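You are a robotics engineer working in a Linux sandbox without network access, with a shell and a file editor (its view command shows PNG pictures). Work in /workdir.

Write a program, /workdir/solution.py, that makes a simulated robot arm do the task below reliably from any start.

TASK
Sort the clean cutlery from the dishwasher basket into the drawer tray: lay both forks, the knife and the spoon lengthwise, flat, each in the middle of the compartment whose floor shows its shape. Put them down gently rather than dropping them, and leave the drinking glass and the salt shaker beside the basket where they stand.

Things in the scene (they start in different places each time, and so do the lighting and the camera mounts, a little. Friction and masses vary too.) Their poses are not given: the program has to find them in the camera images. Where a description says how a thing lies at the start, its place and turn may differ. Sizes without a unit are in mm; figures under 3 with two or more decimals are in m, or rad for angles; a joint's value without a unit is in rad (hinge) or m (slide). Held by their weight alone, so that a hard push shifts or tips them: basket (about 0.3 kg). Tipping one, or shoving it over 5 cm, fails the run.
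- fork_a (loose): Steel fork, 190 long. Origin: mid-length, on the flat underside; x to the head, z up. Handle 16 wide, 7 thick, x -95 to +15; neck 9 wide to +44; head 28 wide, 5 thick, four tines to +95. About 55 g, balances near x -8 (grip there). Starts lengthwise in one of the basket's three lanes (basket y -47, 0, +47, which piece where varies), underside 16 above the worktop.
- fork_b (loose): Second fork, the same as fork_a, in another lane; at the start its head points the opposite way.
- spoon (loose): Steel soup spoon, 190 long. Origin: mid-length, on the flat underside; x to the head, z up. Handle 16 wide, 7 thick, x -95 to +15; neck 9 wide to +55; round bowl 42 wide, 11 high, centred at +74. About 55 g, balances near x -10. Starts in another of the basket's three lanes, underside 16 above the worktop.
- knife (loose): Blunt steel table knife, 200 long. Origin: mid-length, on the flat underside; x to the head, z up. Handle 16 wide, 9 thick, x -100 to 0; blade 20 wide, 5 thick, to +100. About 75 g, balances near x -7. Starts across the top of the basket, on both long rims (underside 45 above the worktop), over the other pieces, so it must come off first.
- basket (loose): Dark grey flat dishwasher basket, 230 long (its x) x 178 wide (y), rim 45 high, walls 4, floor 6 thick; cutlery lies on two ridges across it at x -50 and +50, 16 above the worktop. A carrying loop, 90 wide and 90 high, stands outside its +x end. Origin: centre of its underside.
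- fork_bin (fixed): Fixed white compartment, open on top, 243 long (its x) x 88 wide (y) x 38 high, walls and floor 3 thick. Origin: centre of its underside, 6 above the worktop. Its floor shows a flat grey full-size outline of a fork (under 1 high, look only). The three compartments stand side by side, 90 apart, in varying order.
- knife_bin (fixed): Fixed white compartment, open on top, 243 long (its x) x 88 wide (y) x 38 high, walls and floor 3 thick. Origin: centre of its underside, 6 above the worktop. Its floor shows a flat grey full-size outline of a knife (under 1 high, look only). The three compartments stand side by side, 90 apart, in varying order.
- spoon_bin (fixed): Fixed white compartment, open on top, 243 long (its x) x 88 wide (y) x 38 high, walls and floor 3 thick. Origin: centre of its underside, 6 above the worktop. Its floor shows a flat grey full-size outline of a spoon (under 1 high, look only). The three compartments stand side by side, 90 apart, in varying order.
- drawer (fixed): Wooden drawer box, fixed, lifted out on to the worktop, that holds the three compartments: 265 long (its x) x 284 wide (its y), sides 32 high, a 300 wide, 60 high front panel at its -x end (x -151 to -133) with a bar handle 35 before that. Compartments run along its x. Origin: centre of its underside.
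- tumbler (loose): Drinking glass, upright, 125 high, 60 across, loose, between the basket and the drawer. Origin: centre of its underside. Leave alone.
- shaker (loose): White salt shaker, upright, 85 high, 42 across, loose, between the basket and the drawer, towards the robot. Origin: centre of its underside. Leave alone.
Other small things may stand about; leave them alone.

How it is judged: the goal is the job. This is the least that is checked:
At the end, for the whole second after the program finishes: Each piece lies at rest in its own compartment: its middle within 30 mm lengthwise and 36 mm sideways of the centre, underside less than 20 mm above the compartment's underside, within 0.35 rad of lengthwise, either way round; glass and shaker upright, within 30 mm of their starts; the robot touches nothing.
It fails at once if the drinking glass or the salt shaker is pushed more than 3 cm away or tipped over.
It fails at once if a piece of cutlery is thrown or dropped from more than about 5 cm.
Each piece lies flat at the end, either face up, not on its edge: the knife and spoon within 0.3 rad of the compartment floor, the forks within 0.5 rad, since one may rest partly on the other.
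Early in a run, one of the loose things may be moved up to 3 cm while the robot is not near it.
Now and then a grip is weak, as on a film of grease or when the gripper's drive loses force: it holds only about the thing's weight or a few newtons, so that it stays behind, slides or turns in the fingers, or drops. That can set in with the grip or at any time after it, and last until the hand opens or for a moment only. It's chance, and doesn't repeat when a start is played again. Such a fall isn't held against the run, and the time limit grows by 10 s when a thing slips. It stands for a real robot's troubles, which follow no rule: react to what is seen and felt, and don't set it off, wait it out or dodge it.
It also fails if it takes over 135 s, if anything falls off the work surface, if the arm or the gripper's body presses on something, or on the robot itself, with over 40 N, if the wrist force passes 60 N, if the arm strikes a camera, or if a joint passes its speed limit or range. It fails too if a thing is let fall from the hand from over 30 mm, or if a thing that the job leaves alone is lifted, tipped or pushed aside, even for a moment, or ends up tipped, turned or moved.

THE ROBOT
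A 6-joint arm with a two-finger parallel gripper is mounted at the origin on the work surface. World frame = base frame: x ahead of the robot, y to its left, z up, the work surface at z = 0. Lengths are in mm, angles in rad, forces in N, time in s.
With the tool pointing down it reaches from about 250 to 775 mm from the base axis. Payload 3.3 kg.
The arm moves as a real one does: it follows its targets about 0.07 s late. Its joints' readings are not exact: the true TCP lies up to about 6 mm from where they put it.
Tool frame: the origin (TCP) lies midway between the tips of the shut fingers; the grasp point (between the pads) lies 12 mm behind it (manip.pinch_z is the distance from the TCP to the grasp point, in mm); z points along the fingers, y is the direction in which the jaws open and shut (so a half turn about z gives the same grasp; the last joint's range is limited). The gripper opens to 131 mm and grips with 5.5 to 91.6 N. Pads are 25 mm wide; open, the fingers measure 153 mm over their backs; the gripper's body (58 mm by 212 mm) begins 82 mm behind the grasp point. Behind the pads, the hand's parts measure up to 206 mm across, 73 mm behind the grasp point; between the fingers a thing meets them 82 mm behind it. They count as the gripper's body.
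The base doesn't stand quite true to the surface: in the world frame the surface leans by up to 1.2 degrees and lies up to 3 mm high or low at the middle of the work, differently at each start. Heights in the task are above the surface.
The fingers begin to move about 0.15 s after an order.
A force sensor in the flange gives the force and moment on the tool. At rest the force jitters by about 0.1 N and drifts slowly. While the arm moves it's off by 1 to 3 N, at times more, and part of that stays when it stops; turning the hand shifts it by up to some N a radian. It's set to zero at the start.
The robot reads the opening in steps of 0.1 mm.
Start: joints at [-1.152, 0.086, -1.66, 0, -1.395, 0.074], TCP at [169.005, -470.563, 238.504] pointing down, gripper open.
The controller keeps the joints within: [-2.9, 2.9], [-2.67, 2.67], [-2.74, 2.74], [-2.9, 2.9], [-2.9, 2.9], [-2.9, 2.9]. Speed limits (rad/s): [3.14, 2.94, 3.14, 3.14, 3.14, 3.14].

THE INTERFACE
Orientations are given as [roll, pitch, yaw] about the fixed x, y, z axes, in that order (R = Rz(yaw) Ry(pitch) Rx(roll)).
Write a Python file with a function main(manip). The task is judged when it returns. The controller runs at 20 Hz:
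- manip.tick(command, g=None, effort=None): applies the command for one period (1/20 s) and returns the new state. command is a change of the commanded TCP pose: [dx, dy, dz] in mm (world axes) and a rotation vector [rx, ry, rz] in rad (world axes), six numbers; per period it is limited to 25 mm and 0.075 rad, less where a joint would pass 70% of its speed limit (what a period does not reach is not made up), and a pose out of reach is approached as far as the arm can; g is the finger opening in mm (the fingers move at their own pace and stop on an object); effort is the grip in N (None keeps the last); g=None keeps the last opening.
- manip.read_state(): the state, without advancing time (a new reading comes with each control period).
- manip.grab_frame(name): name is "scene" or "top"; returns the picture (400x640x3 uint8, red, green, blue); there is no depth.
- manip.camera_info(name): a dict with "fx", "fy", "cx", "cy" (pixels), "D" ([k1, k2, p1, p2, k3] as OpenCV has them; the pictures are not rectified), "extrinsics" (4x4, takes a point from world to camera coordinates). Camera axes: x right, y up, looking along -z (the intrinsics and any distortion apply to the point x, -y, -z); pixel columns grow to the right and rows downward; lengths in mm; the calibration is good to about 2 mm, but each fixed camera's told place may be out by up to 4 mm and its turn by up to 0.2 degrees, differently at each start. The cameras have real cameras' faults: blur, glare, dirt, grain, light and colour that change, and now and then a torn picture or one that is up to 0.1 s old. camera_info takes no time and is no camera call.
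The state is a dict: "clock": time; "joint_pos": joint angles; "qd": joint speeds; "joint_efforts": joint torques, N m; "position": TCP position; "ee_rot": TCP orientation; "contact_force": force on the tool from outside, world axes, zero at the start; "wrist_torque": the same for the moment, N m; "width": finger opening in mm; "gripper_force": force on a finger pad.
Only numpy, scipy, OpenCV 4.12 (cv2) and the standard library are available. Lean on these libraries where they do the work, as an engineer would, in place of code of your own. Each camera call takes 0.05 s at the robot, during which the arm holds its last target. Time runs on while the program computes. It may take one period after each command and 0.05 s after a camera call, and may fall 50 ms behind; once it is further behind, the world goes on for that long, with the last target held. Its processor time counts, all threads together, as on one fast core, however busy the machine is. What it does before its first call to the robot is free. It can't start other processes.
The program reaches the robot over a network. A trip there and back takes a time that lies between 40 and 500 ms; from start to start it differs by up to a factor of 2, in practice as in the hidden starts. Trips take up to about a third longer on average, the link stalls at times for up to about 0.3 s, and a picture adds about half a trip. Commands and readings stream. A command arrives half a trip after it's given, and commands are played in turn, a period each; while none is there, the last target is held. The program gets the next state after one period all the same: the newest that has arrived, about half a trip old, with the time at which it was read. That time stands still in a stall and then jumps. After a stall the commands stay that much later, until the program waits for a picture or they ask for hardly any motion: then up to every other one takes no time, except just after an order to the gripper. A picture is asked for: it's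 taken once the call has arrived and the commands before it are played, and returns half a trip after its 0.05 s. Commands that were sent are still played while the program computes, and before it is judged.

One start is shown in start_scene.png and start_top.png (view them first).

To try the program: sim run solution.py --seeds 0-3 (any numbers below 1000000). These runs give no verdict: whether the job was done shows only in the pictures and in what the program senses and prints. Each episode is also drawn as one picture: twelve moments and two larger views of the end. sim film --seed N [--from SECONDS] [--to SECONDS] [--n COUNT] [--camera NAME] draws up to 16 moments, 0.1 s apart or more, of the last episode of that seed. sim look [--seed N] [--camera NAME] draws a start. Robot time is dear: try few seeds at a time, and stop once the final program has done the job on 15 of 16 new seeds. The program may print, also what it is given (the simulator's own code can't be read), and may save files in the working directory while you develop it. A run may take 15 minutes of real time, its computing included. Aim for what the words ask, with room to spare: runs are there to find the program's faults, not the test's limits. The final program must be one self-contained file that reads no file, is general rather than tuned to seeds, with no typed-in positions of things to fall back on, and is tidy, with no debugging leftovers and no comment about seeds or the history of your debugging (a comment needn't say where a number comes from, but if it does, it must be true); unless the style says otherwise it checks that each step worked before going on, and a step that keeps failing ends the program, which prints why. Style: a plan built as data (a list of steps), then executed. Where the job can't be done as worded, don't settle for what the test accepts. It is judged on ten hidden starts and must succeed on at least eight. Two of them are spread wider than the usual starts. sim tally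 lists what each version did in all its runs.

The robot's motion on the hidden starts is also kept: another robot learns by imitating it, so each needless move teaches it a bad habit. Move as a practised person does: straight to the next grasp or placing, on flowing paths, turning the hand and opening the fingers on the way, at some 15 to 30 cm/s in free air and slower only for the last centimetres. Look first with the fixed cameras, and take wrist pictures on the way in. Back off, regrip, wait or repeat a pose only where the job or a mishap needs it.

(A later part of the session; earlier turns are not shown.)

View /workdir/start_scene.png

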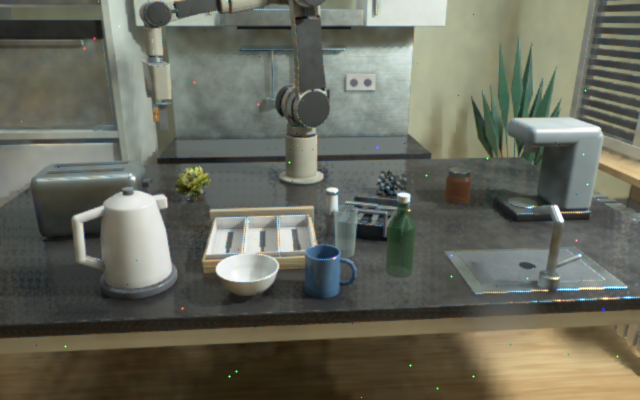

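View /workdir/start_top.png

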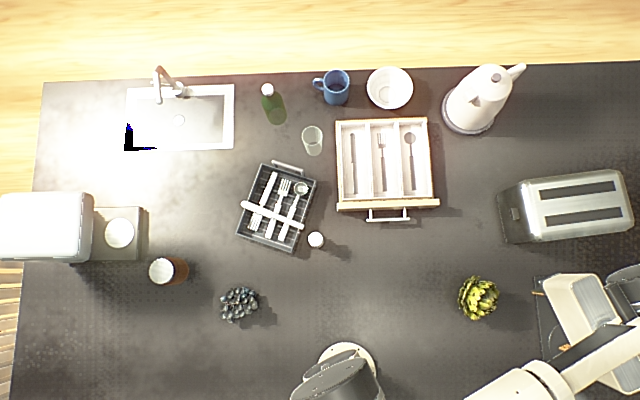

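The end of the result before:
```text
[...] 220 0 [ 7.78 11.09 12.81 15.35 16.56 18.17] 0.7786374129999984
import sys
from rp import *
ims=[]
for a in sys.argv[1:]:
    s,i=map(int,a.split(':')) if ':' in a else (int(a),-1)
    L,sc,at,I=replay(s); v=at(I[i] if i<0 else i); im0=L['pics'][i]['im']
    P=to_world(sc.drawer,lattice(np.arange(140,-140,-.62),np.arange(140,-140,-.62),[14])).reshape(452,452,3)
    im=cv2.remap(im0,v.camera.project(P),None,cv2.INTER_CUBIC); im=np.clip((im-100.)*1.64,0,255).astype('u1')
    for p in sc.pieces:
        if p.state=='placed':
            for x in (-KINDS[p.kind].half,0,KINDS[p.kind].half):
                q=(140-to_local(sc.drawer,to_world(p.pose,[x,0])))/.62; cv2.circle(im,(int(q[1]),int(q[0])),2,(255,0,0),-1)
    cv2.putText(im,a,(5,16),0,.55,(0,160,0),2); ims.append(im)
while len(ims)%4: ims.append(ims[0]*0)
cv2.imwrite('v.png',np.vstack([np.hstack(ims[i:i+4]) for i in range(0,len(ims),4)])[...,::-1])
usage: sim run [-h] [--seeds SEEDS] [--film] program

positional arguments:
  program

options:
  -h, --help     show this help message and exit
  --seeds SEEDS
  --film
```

```bash
cd /workdir && md5sum solution.py && sim run solution.py --seeds 200-203; ls -t . pics | head -30
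```

```text
365cdd80b702b156612daea14385b026  solution.py
seed 200: ran (50.13 s, 1.5 s of it while the program computed)
  peaks (forces smoothed over 0.04 s; joint_speed as a share of its limit): {'wrist_N': 21.64, 'joint_speed': 0.34}
  printed:
    All four pieces are in the drawer.
seed 201: ran (57.91 s, 1.59 s of it while the program computed)
  peaks (forces smoothed over 0.04 s; joint_speed as a share of its limit): {'wrist_N': 22.3, 'joint_speed': 0.45}
  printed:
    All four pieces are in the drawer.
seed 202: ran (55.44 s, 1.36 s of it while the program computed)
  peaks (forces smoothed over 0.04 s; joint_speed as a share of its limit): {'wrist_N': 21.24, 'joint_speed': 0.54}
  printed:
    All four pieces are in the drawer.
seed 203: ran (51.33 s, 1.35 s of it while the program computed)
  peaks (forces smoothed over 0.04 s; joint_speed as a share of its limit): {'wrist_N': 31.87, 'joint_speed': 0.56}
  printed:
    All four pieces are in the drawer.
seed 200 drawn, picture: /workdir/pics/film_56_200.png
seed 201 drawn, picture: /workdir/pics/film_56_201.png
seed 202 drawn, picture: /workdir/pics/film_56_202.png
seed 203 drawn, picture: /workdir/pics/film_56_203.png
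4 run
pics:
film_56_203.png
film_56_202.png
film_56_201.png
film_56_200.png
film_52_20.png
film_52_19.png
film_52_18.png
film_52_17.png
film_52_16.png
film_52_15.png
film_52_14.png
film_52_13.png
film_44_12.png
film_44_11.png
film_44_10.png
film_44_9.png
film_40_11.png
film_40_10.png
film_40_9.png
film_40_8.png
film_36_7.png
film_36_6.png
film_36_5.png
film_36_4.png
film_32_3.png
film_32_2.png
film_32_1.png
film_29_1.png
film_29_0.png
```

View /workdir/pics/film_56_200.png

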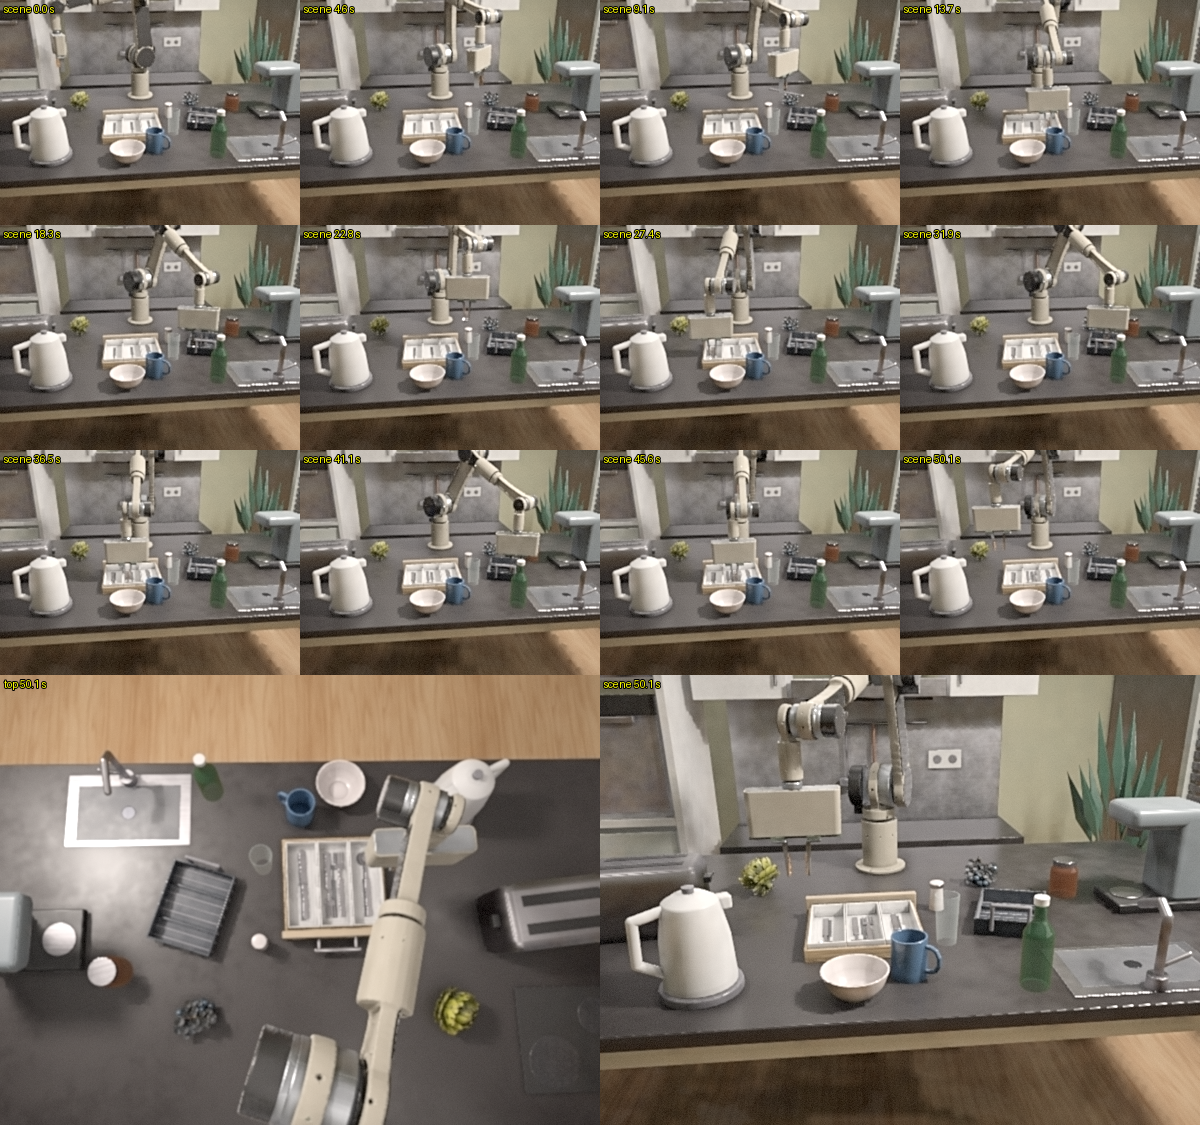

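```bash
cd /workdir && cat > ends.py <<'E'
import sys,glob,cv2,numpy as np
ims=[]
for s in sys.argv[1:]:
    f=sorted(glob.glob('pics/film_*_%s.png'%s),key=lambda n:int(n.split('_')[1]))[-1]
    im=cv2.imread(f)[675:,:600][130:330,130:450]
    im=cv2.resize(im,None,fx=3.1,fy=3.1,interpolation=cv2.INTER_LANCZOS4)
    im=(255*(im/255.)**1.35).astype('u1')
    cv2.putText(im,s,(5,25),0,.9,(0,255,0),2); ims.append(im)
while len(ims)%2: ims.append(ims[0]*0)
cv2.imwrite('v.png',np.vstack([np.hstack(ims[i:i+2]) for i in range(0,len(ims),2)]))
E
python3 ends.py 200 201 202 203; sim tally | tail -8
```

View /workdir/v.png

```text
version 4, probe2.py: 8 runs, on seeds 18-25; peak wrist force 0 N, highest fall 0 mm, largest shift of a thing to be left alone 0 mm
version 5, dbg.py: 2 runs, on seeds 0-1; peak wrist force 16 N, highest fall 1 mm, largest shift of a thing to be left alone 0 mm
version 6, dbg.py: 3 runs, on seeds 1-3; peak wrist force 20 N, highest fall 2 mm, largest shift of a thing to be left alone 0 mm
version 7, dbg.py: 4 runs, on seeds 4-7; peak wrist force 28 N, highest fall 1 mm, largest shift of a thing to be left alone 2 mm
version 8, dbg.py: 4 runs, on seeds 8-11; peak wrist force 68 N, highest fall 144 mm, largest shift of a thing to be left alone 5 mm
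version 9, dbg.py: 4 runs, on seeds 9-12; peak wrist force 42 N, highest fall 118 mm, largest shift of a thing to be left alone 1 mm
version 10, dbg.py: 8 runs, on seeds 13-20; peak wrist force 34 N, highest fall 0 mm, largest shift of a thing to be left alone 0 mm
version 11, solution.py as it stands: 4 runs, on seeds 200-203; peak wrist force 32 N, highest fall 0 mm, largest shift of a thing to be left alone 0 mm
```

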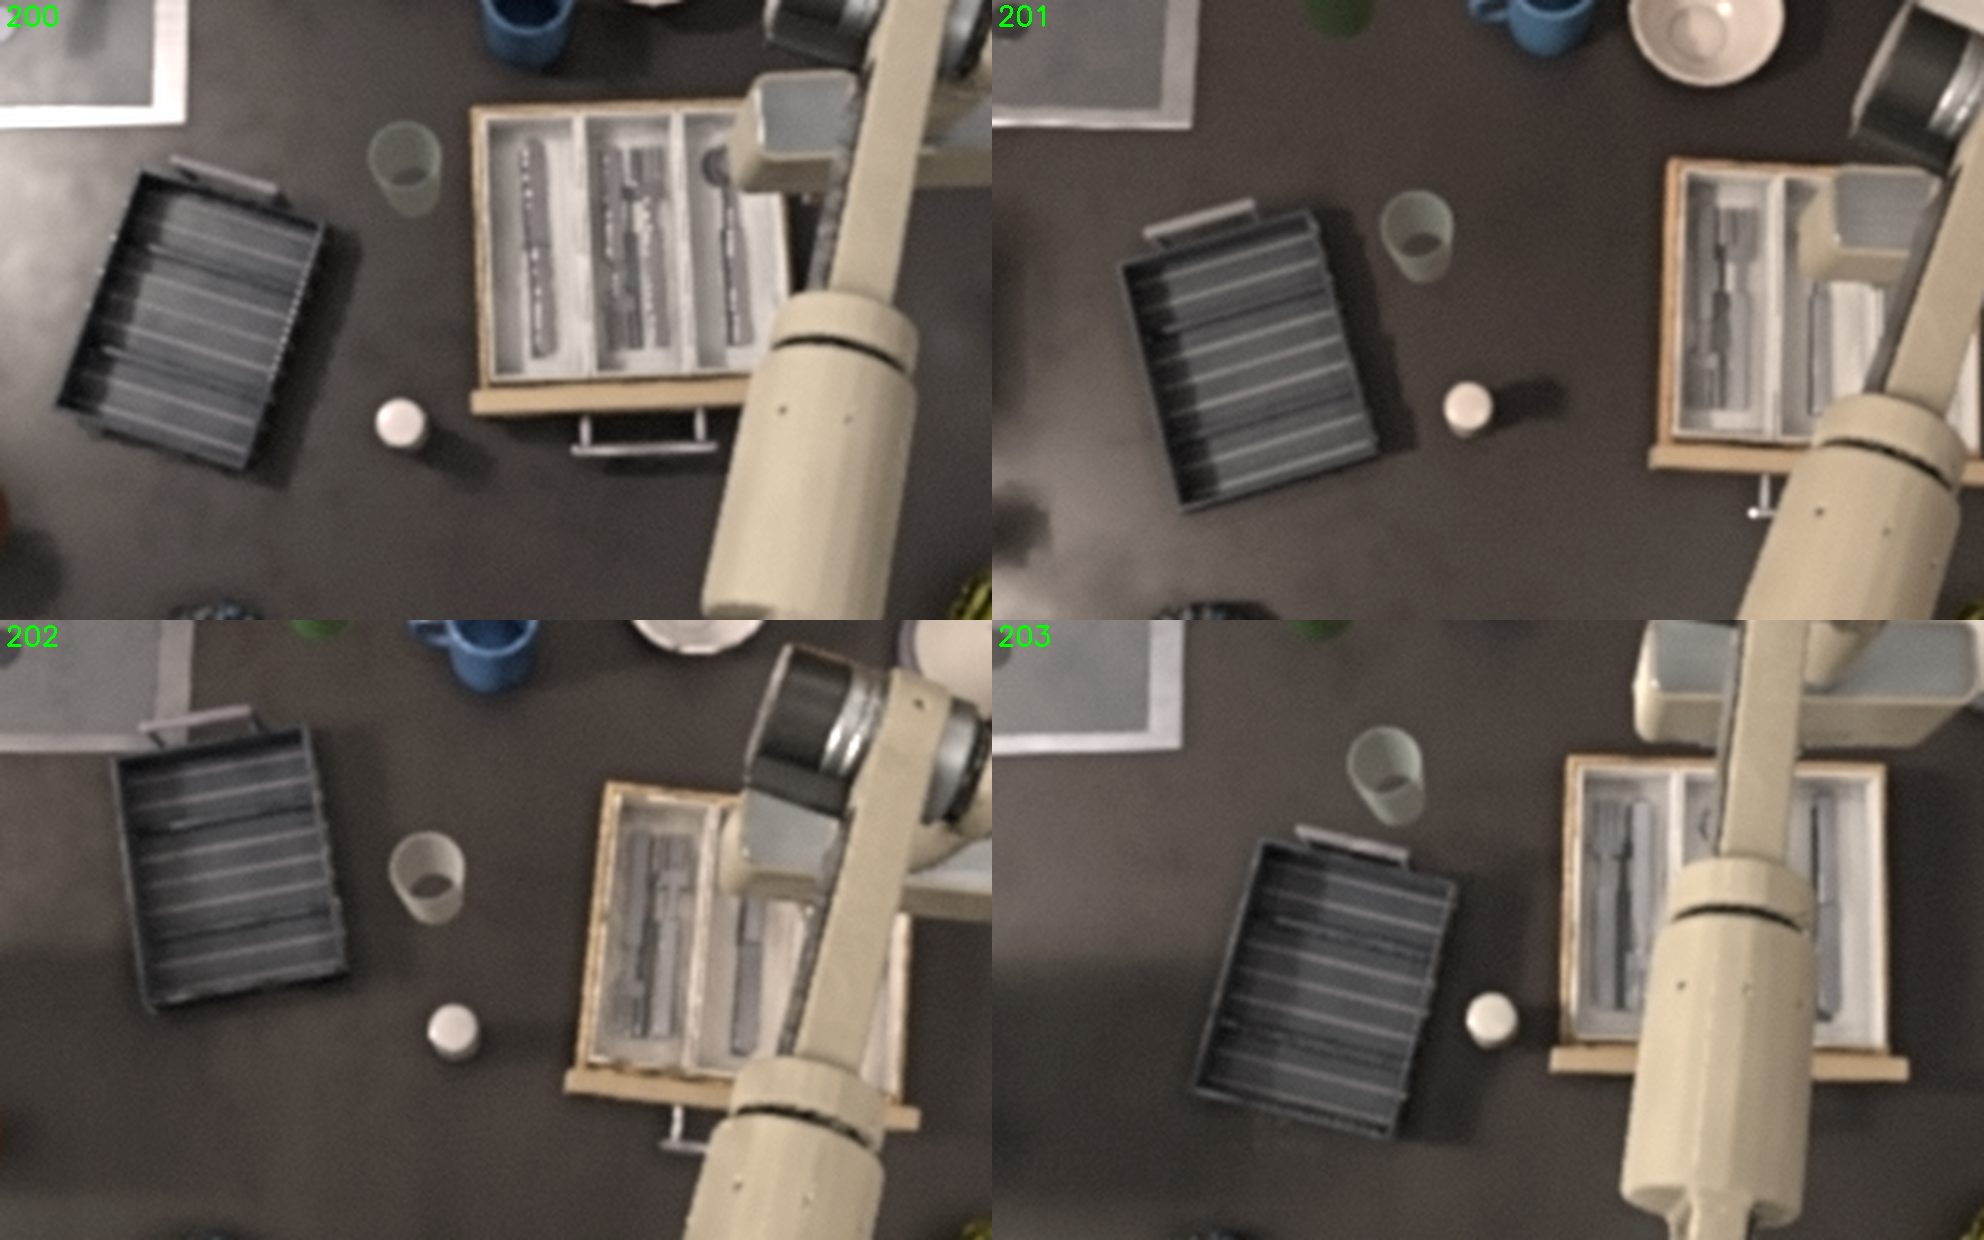

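```bash
cd /workdir && sim film --seed 201 --from 47 --to 47.2 --n 1 --camera top; sim run solution.py --seeds 204-207
```

```text
picture: /workdir/pics/part_1_201.png
seed 204: ran (49.61 s, 1.38 s of it while the program computed)
  peaks (forces smoothed over 0.04 s; joint_speed as a share of its limit): {'wrist_N': 26.54, 'joint_speed': 0.52}
  printed:
    All four pieces are in the drawer.
seed 205: ran (55.37 s, 1.73 s of it while the program computed)
  peaks (forces smoothed over 0.04 s; joint_speed as a share of its limit): {'wrist_N': 24.57, 'joint_speed': 0.62}
  printed:
    All four pieces are in the drawer.
seed 206: ran (48.6 s, 1.38 s of it while the program computed)
  peaks (forces smoothed over 0.04 s; joint_speed as a share of its limit): {'wrist_N': 21.1, 'joint_speed': 0.48}
  printed:
    All four pieces are in the drawer.
seed 207: ran (58.8 s, 1.9 s of it while the program computed)
  peaks (forces smoothed over 0.04 s; joint_speed as a share of its limit): {'wrist_N': 19.17, 'joint_speed': 0.68}
  printed:
    place fork: it slipped from the fingers; trying again
    All four pieces are in the drawer.
seed 204 drawn, picture: /workdir/pics/film_60_204.png
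seed 205 drawn, picture: /workdir/pics/film_60_205.png
seed 206 drawn, picture: /workdir/pics/film_60_206.png
seed 207 drawn, picture: /workdir/pics/film_60_207.png
4 run
```

View /workdir/pics/part_1_201.png

View /workdir/pics/film_60_207.png

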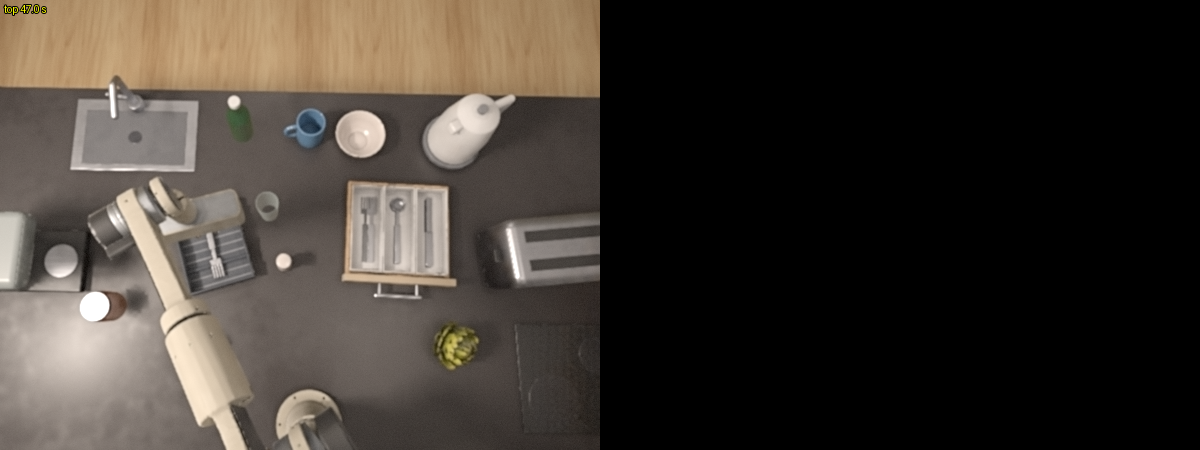

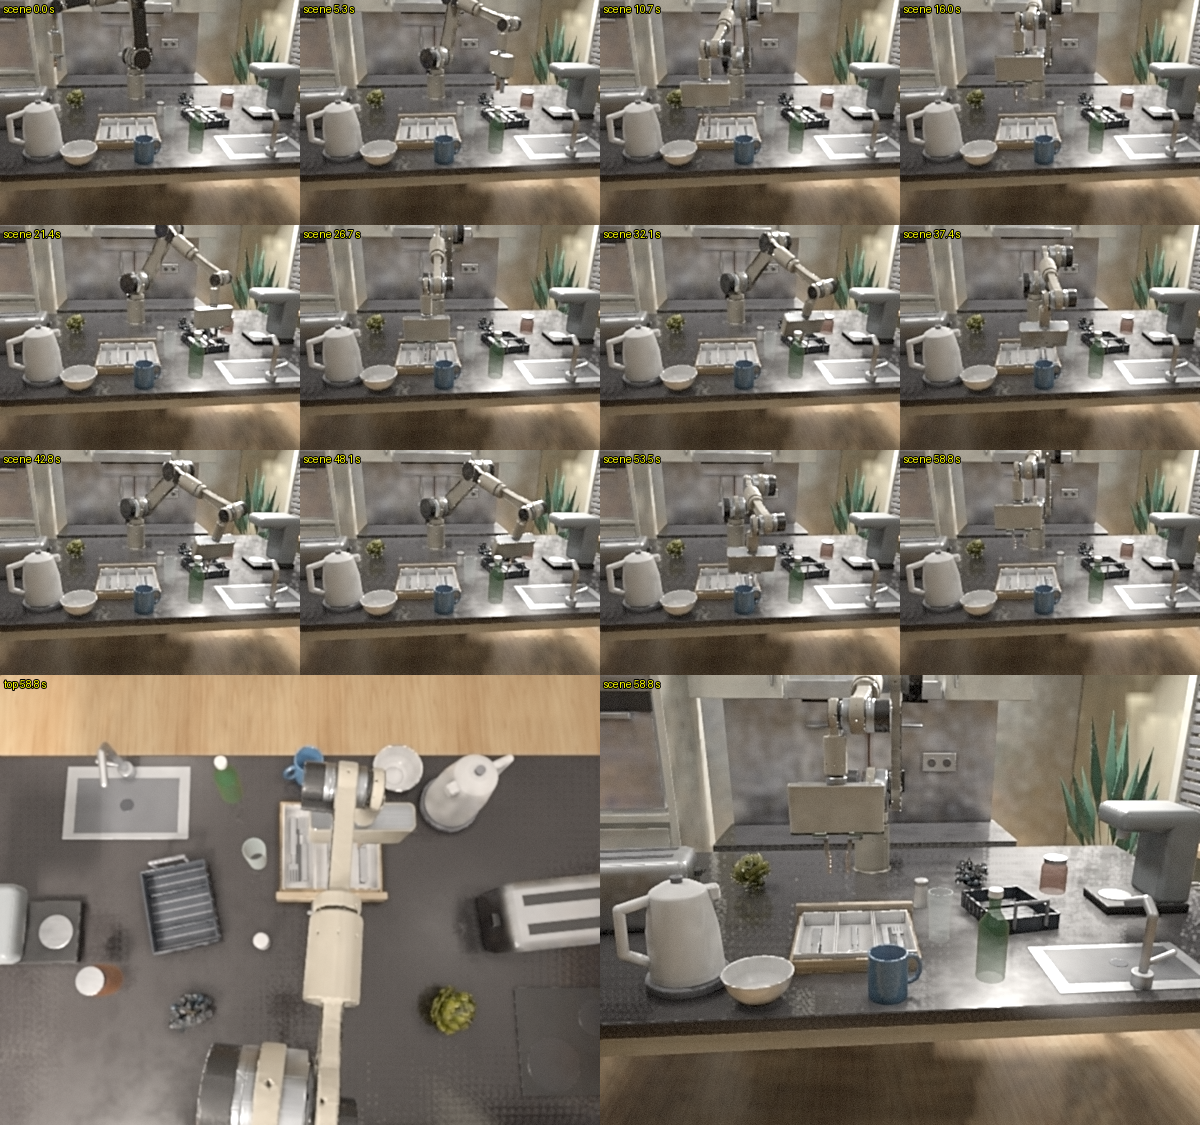

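```bash
cd /workdir && sim run solution.py --seeds 208-211; sim tally | tail -1
```

```text
seed 208: ran (118.01 s, 6.41 s of it while the program computed)
  peaks (forces smoothed over 0.04 s; joint_speed as a share of its limit): {'wrist_N': 24.89, 'joint_speed': 0.44}
  printed:
    the fork is not where it should be; looking for it
    pick fork: it lay too close to something and had to be pulled clear; trying again
    pick fork: it lay too close to something and had to be pulled clear; trying again
    pick fork: it lay too close to something and had to be pulled clear; trying again
    Stopped: pick fork: it lay too close to something and had to be pulled clear
seed 209: ran (57.9 s, 1.64 s of it while the program computed)
  peaks (forces smoothed over 0.04 s; joint_speed as a share of its limit): {'wrist_N': 22.15, 'joint_speed': 0.54}
  printed:
    All four pieces are in the drawer.
seed 210: ran (67.36 s, 1.87 s of it while the program computed)
  peaks (forces smoothed over 0.04 s; joint_speed as a share of its limit): {'wrist_N': 35.93, 'joint_speed': 0.41}
  printed:
    place spoon: it slipped from the fingers; trying again
    All four pieces are in the drawer.
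seed 211: ran (52.32 s, 1.47 s of it while the program computed)
  peaks (forces smoothed over 0.04 s; joint_speed as a share of its limit): {'wrist_N': 24.06, 'joint_speed': 0.47}
  printed:
    All four pieces are in the drawer.
seed 208 drawn, picture: /workdir/pics/film_64_208.png
seed 209 drawn, picture: /workdir/pics/film_64_209.png
seed 210 drawn, picture: /workdir/pics/film_64_210.png
seed 211 drawn, picture: /workdir/pics/film_64_211.png
4 run
version 11, solution.py as it stands: 12 runs, on seeds 200-211; peak wrist force 36 N, highest fall 1 mm, largest shift of a thing to be left alone 1 mm
```

View /workdir/pics/film_64_208.png

```bash
cd /workdir && sim film --seed 208 --from 30 --to 60 --n 16 --camera top
```

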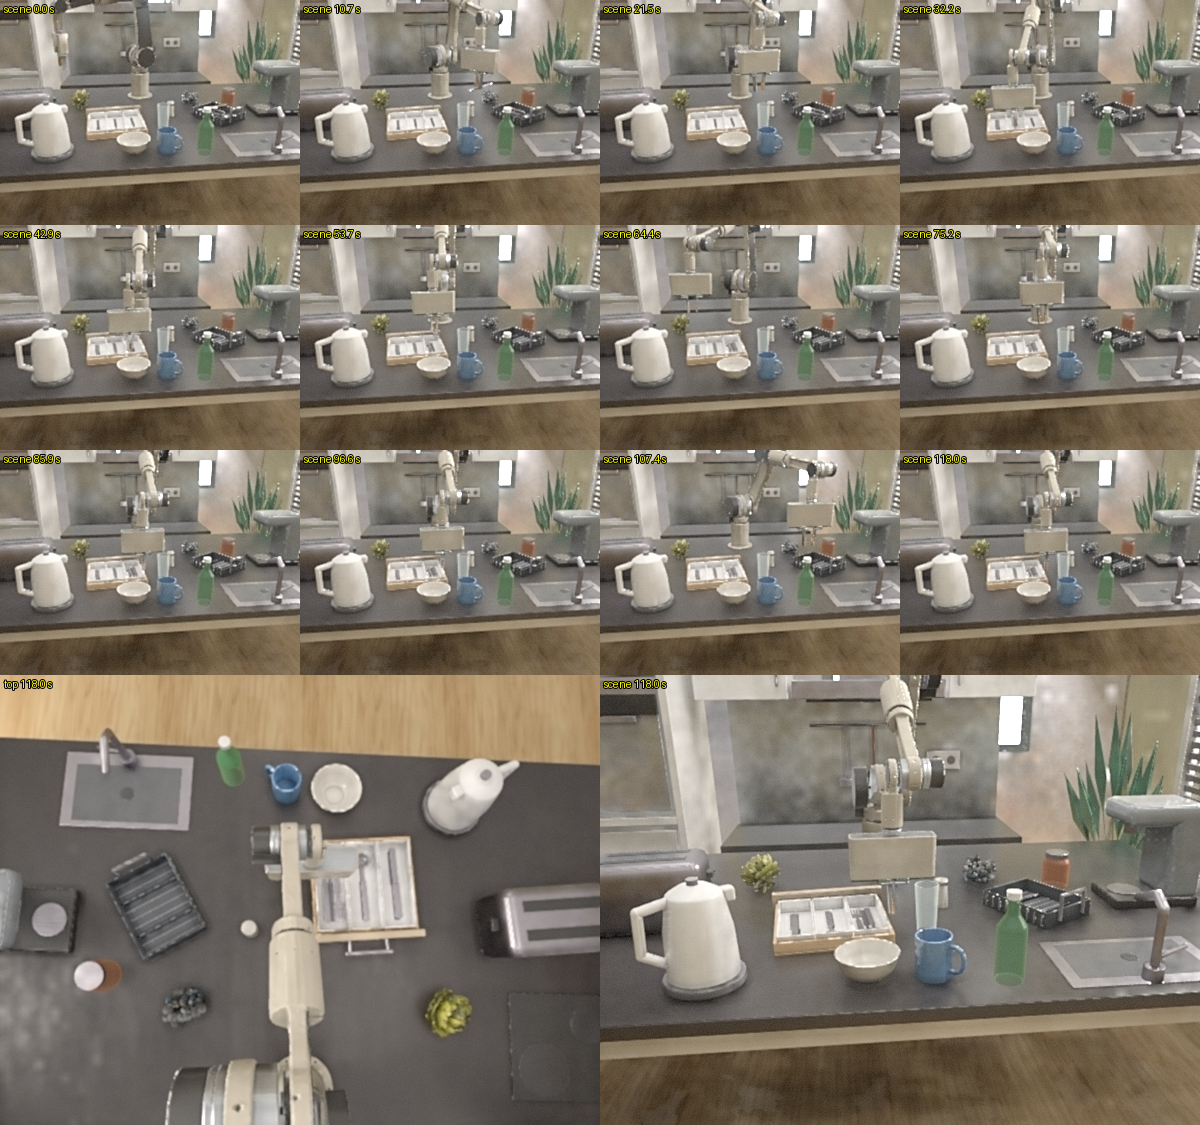

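```text
picture: /workdir/pics/part_2_208.png
```

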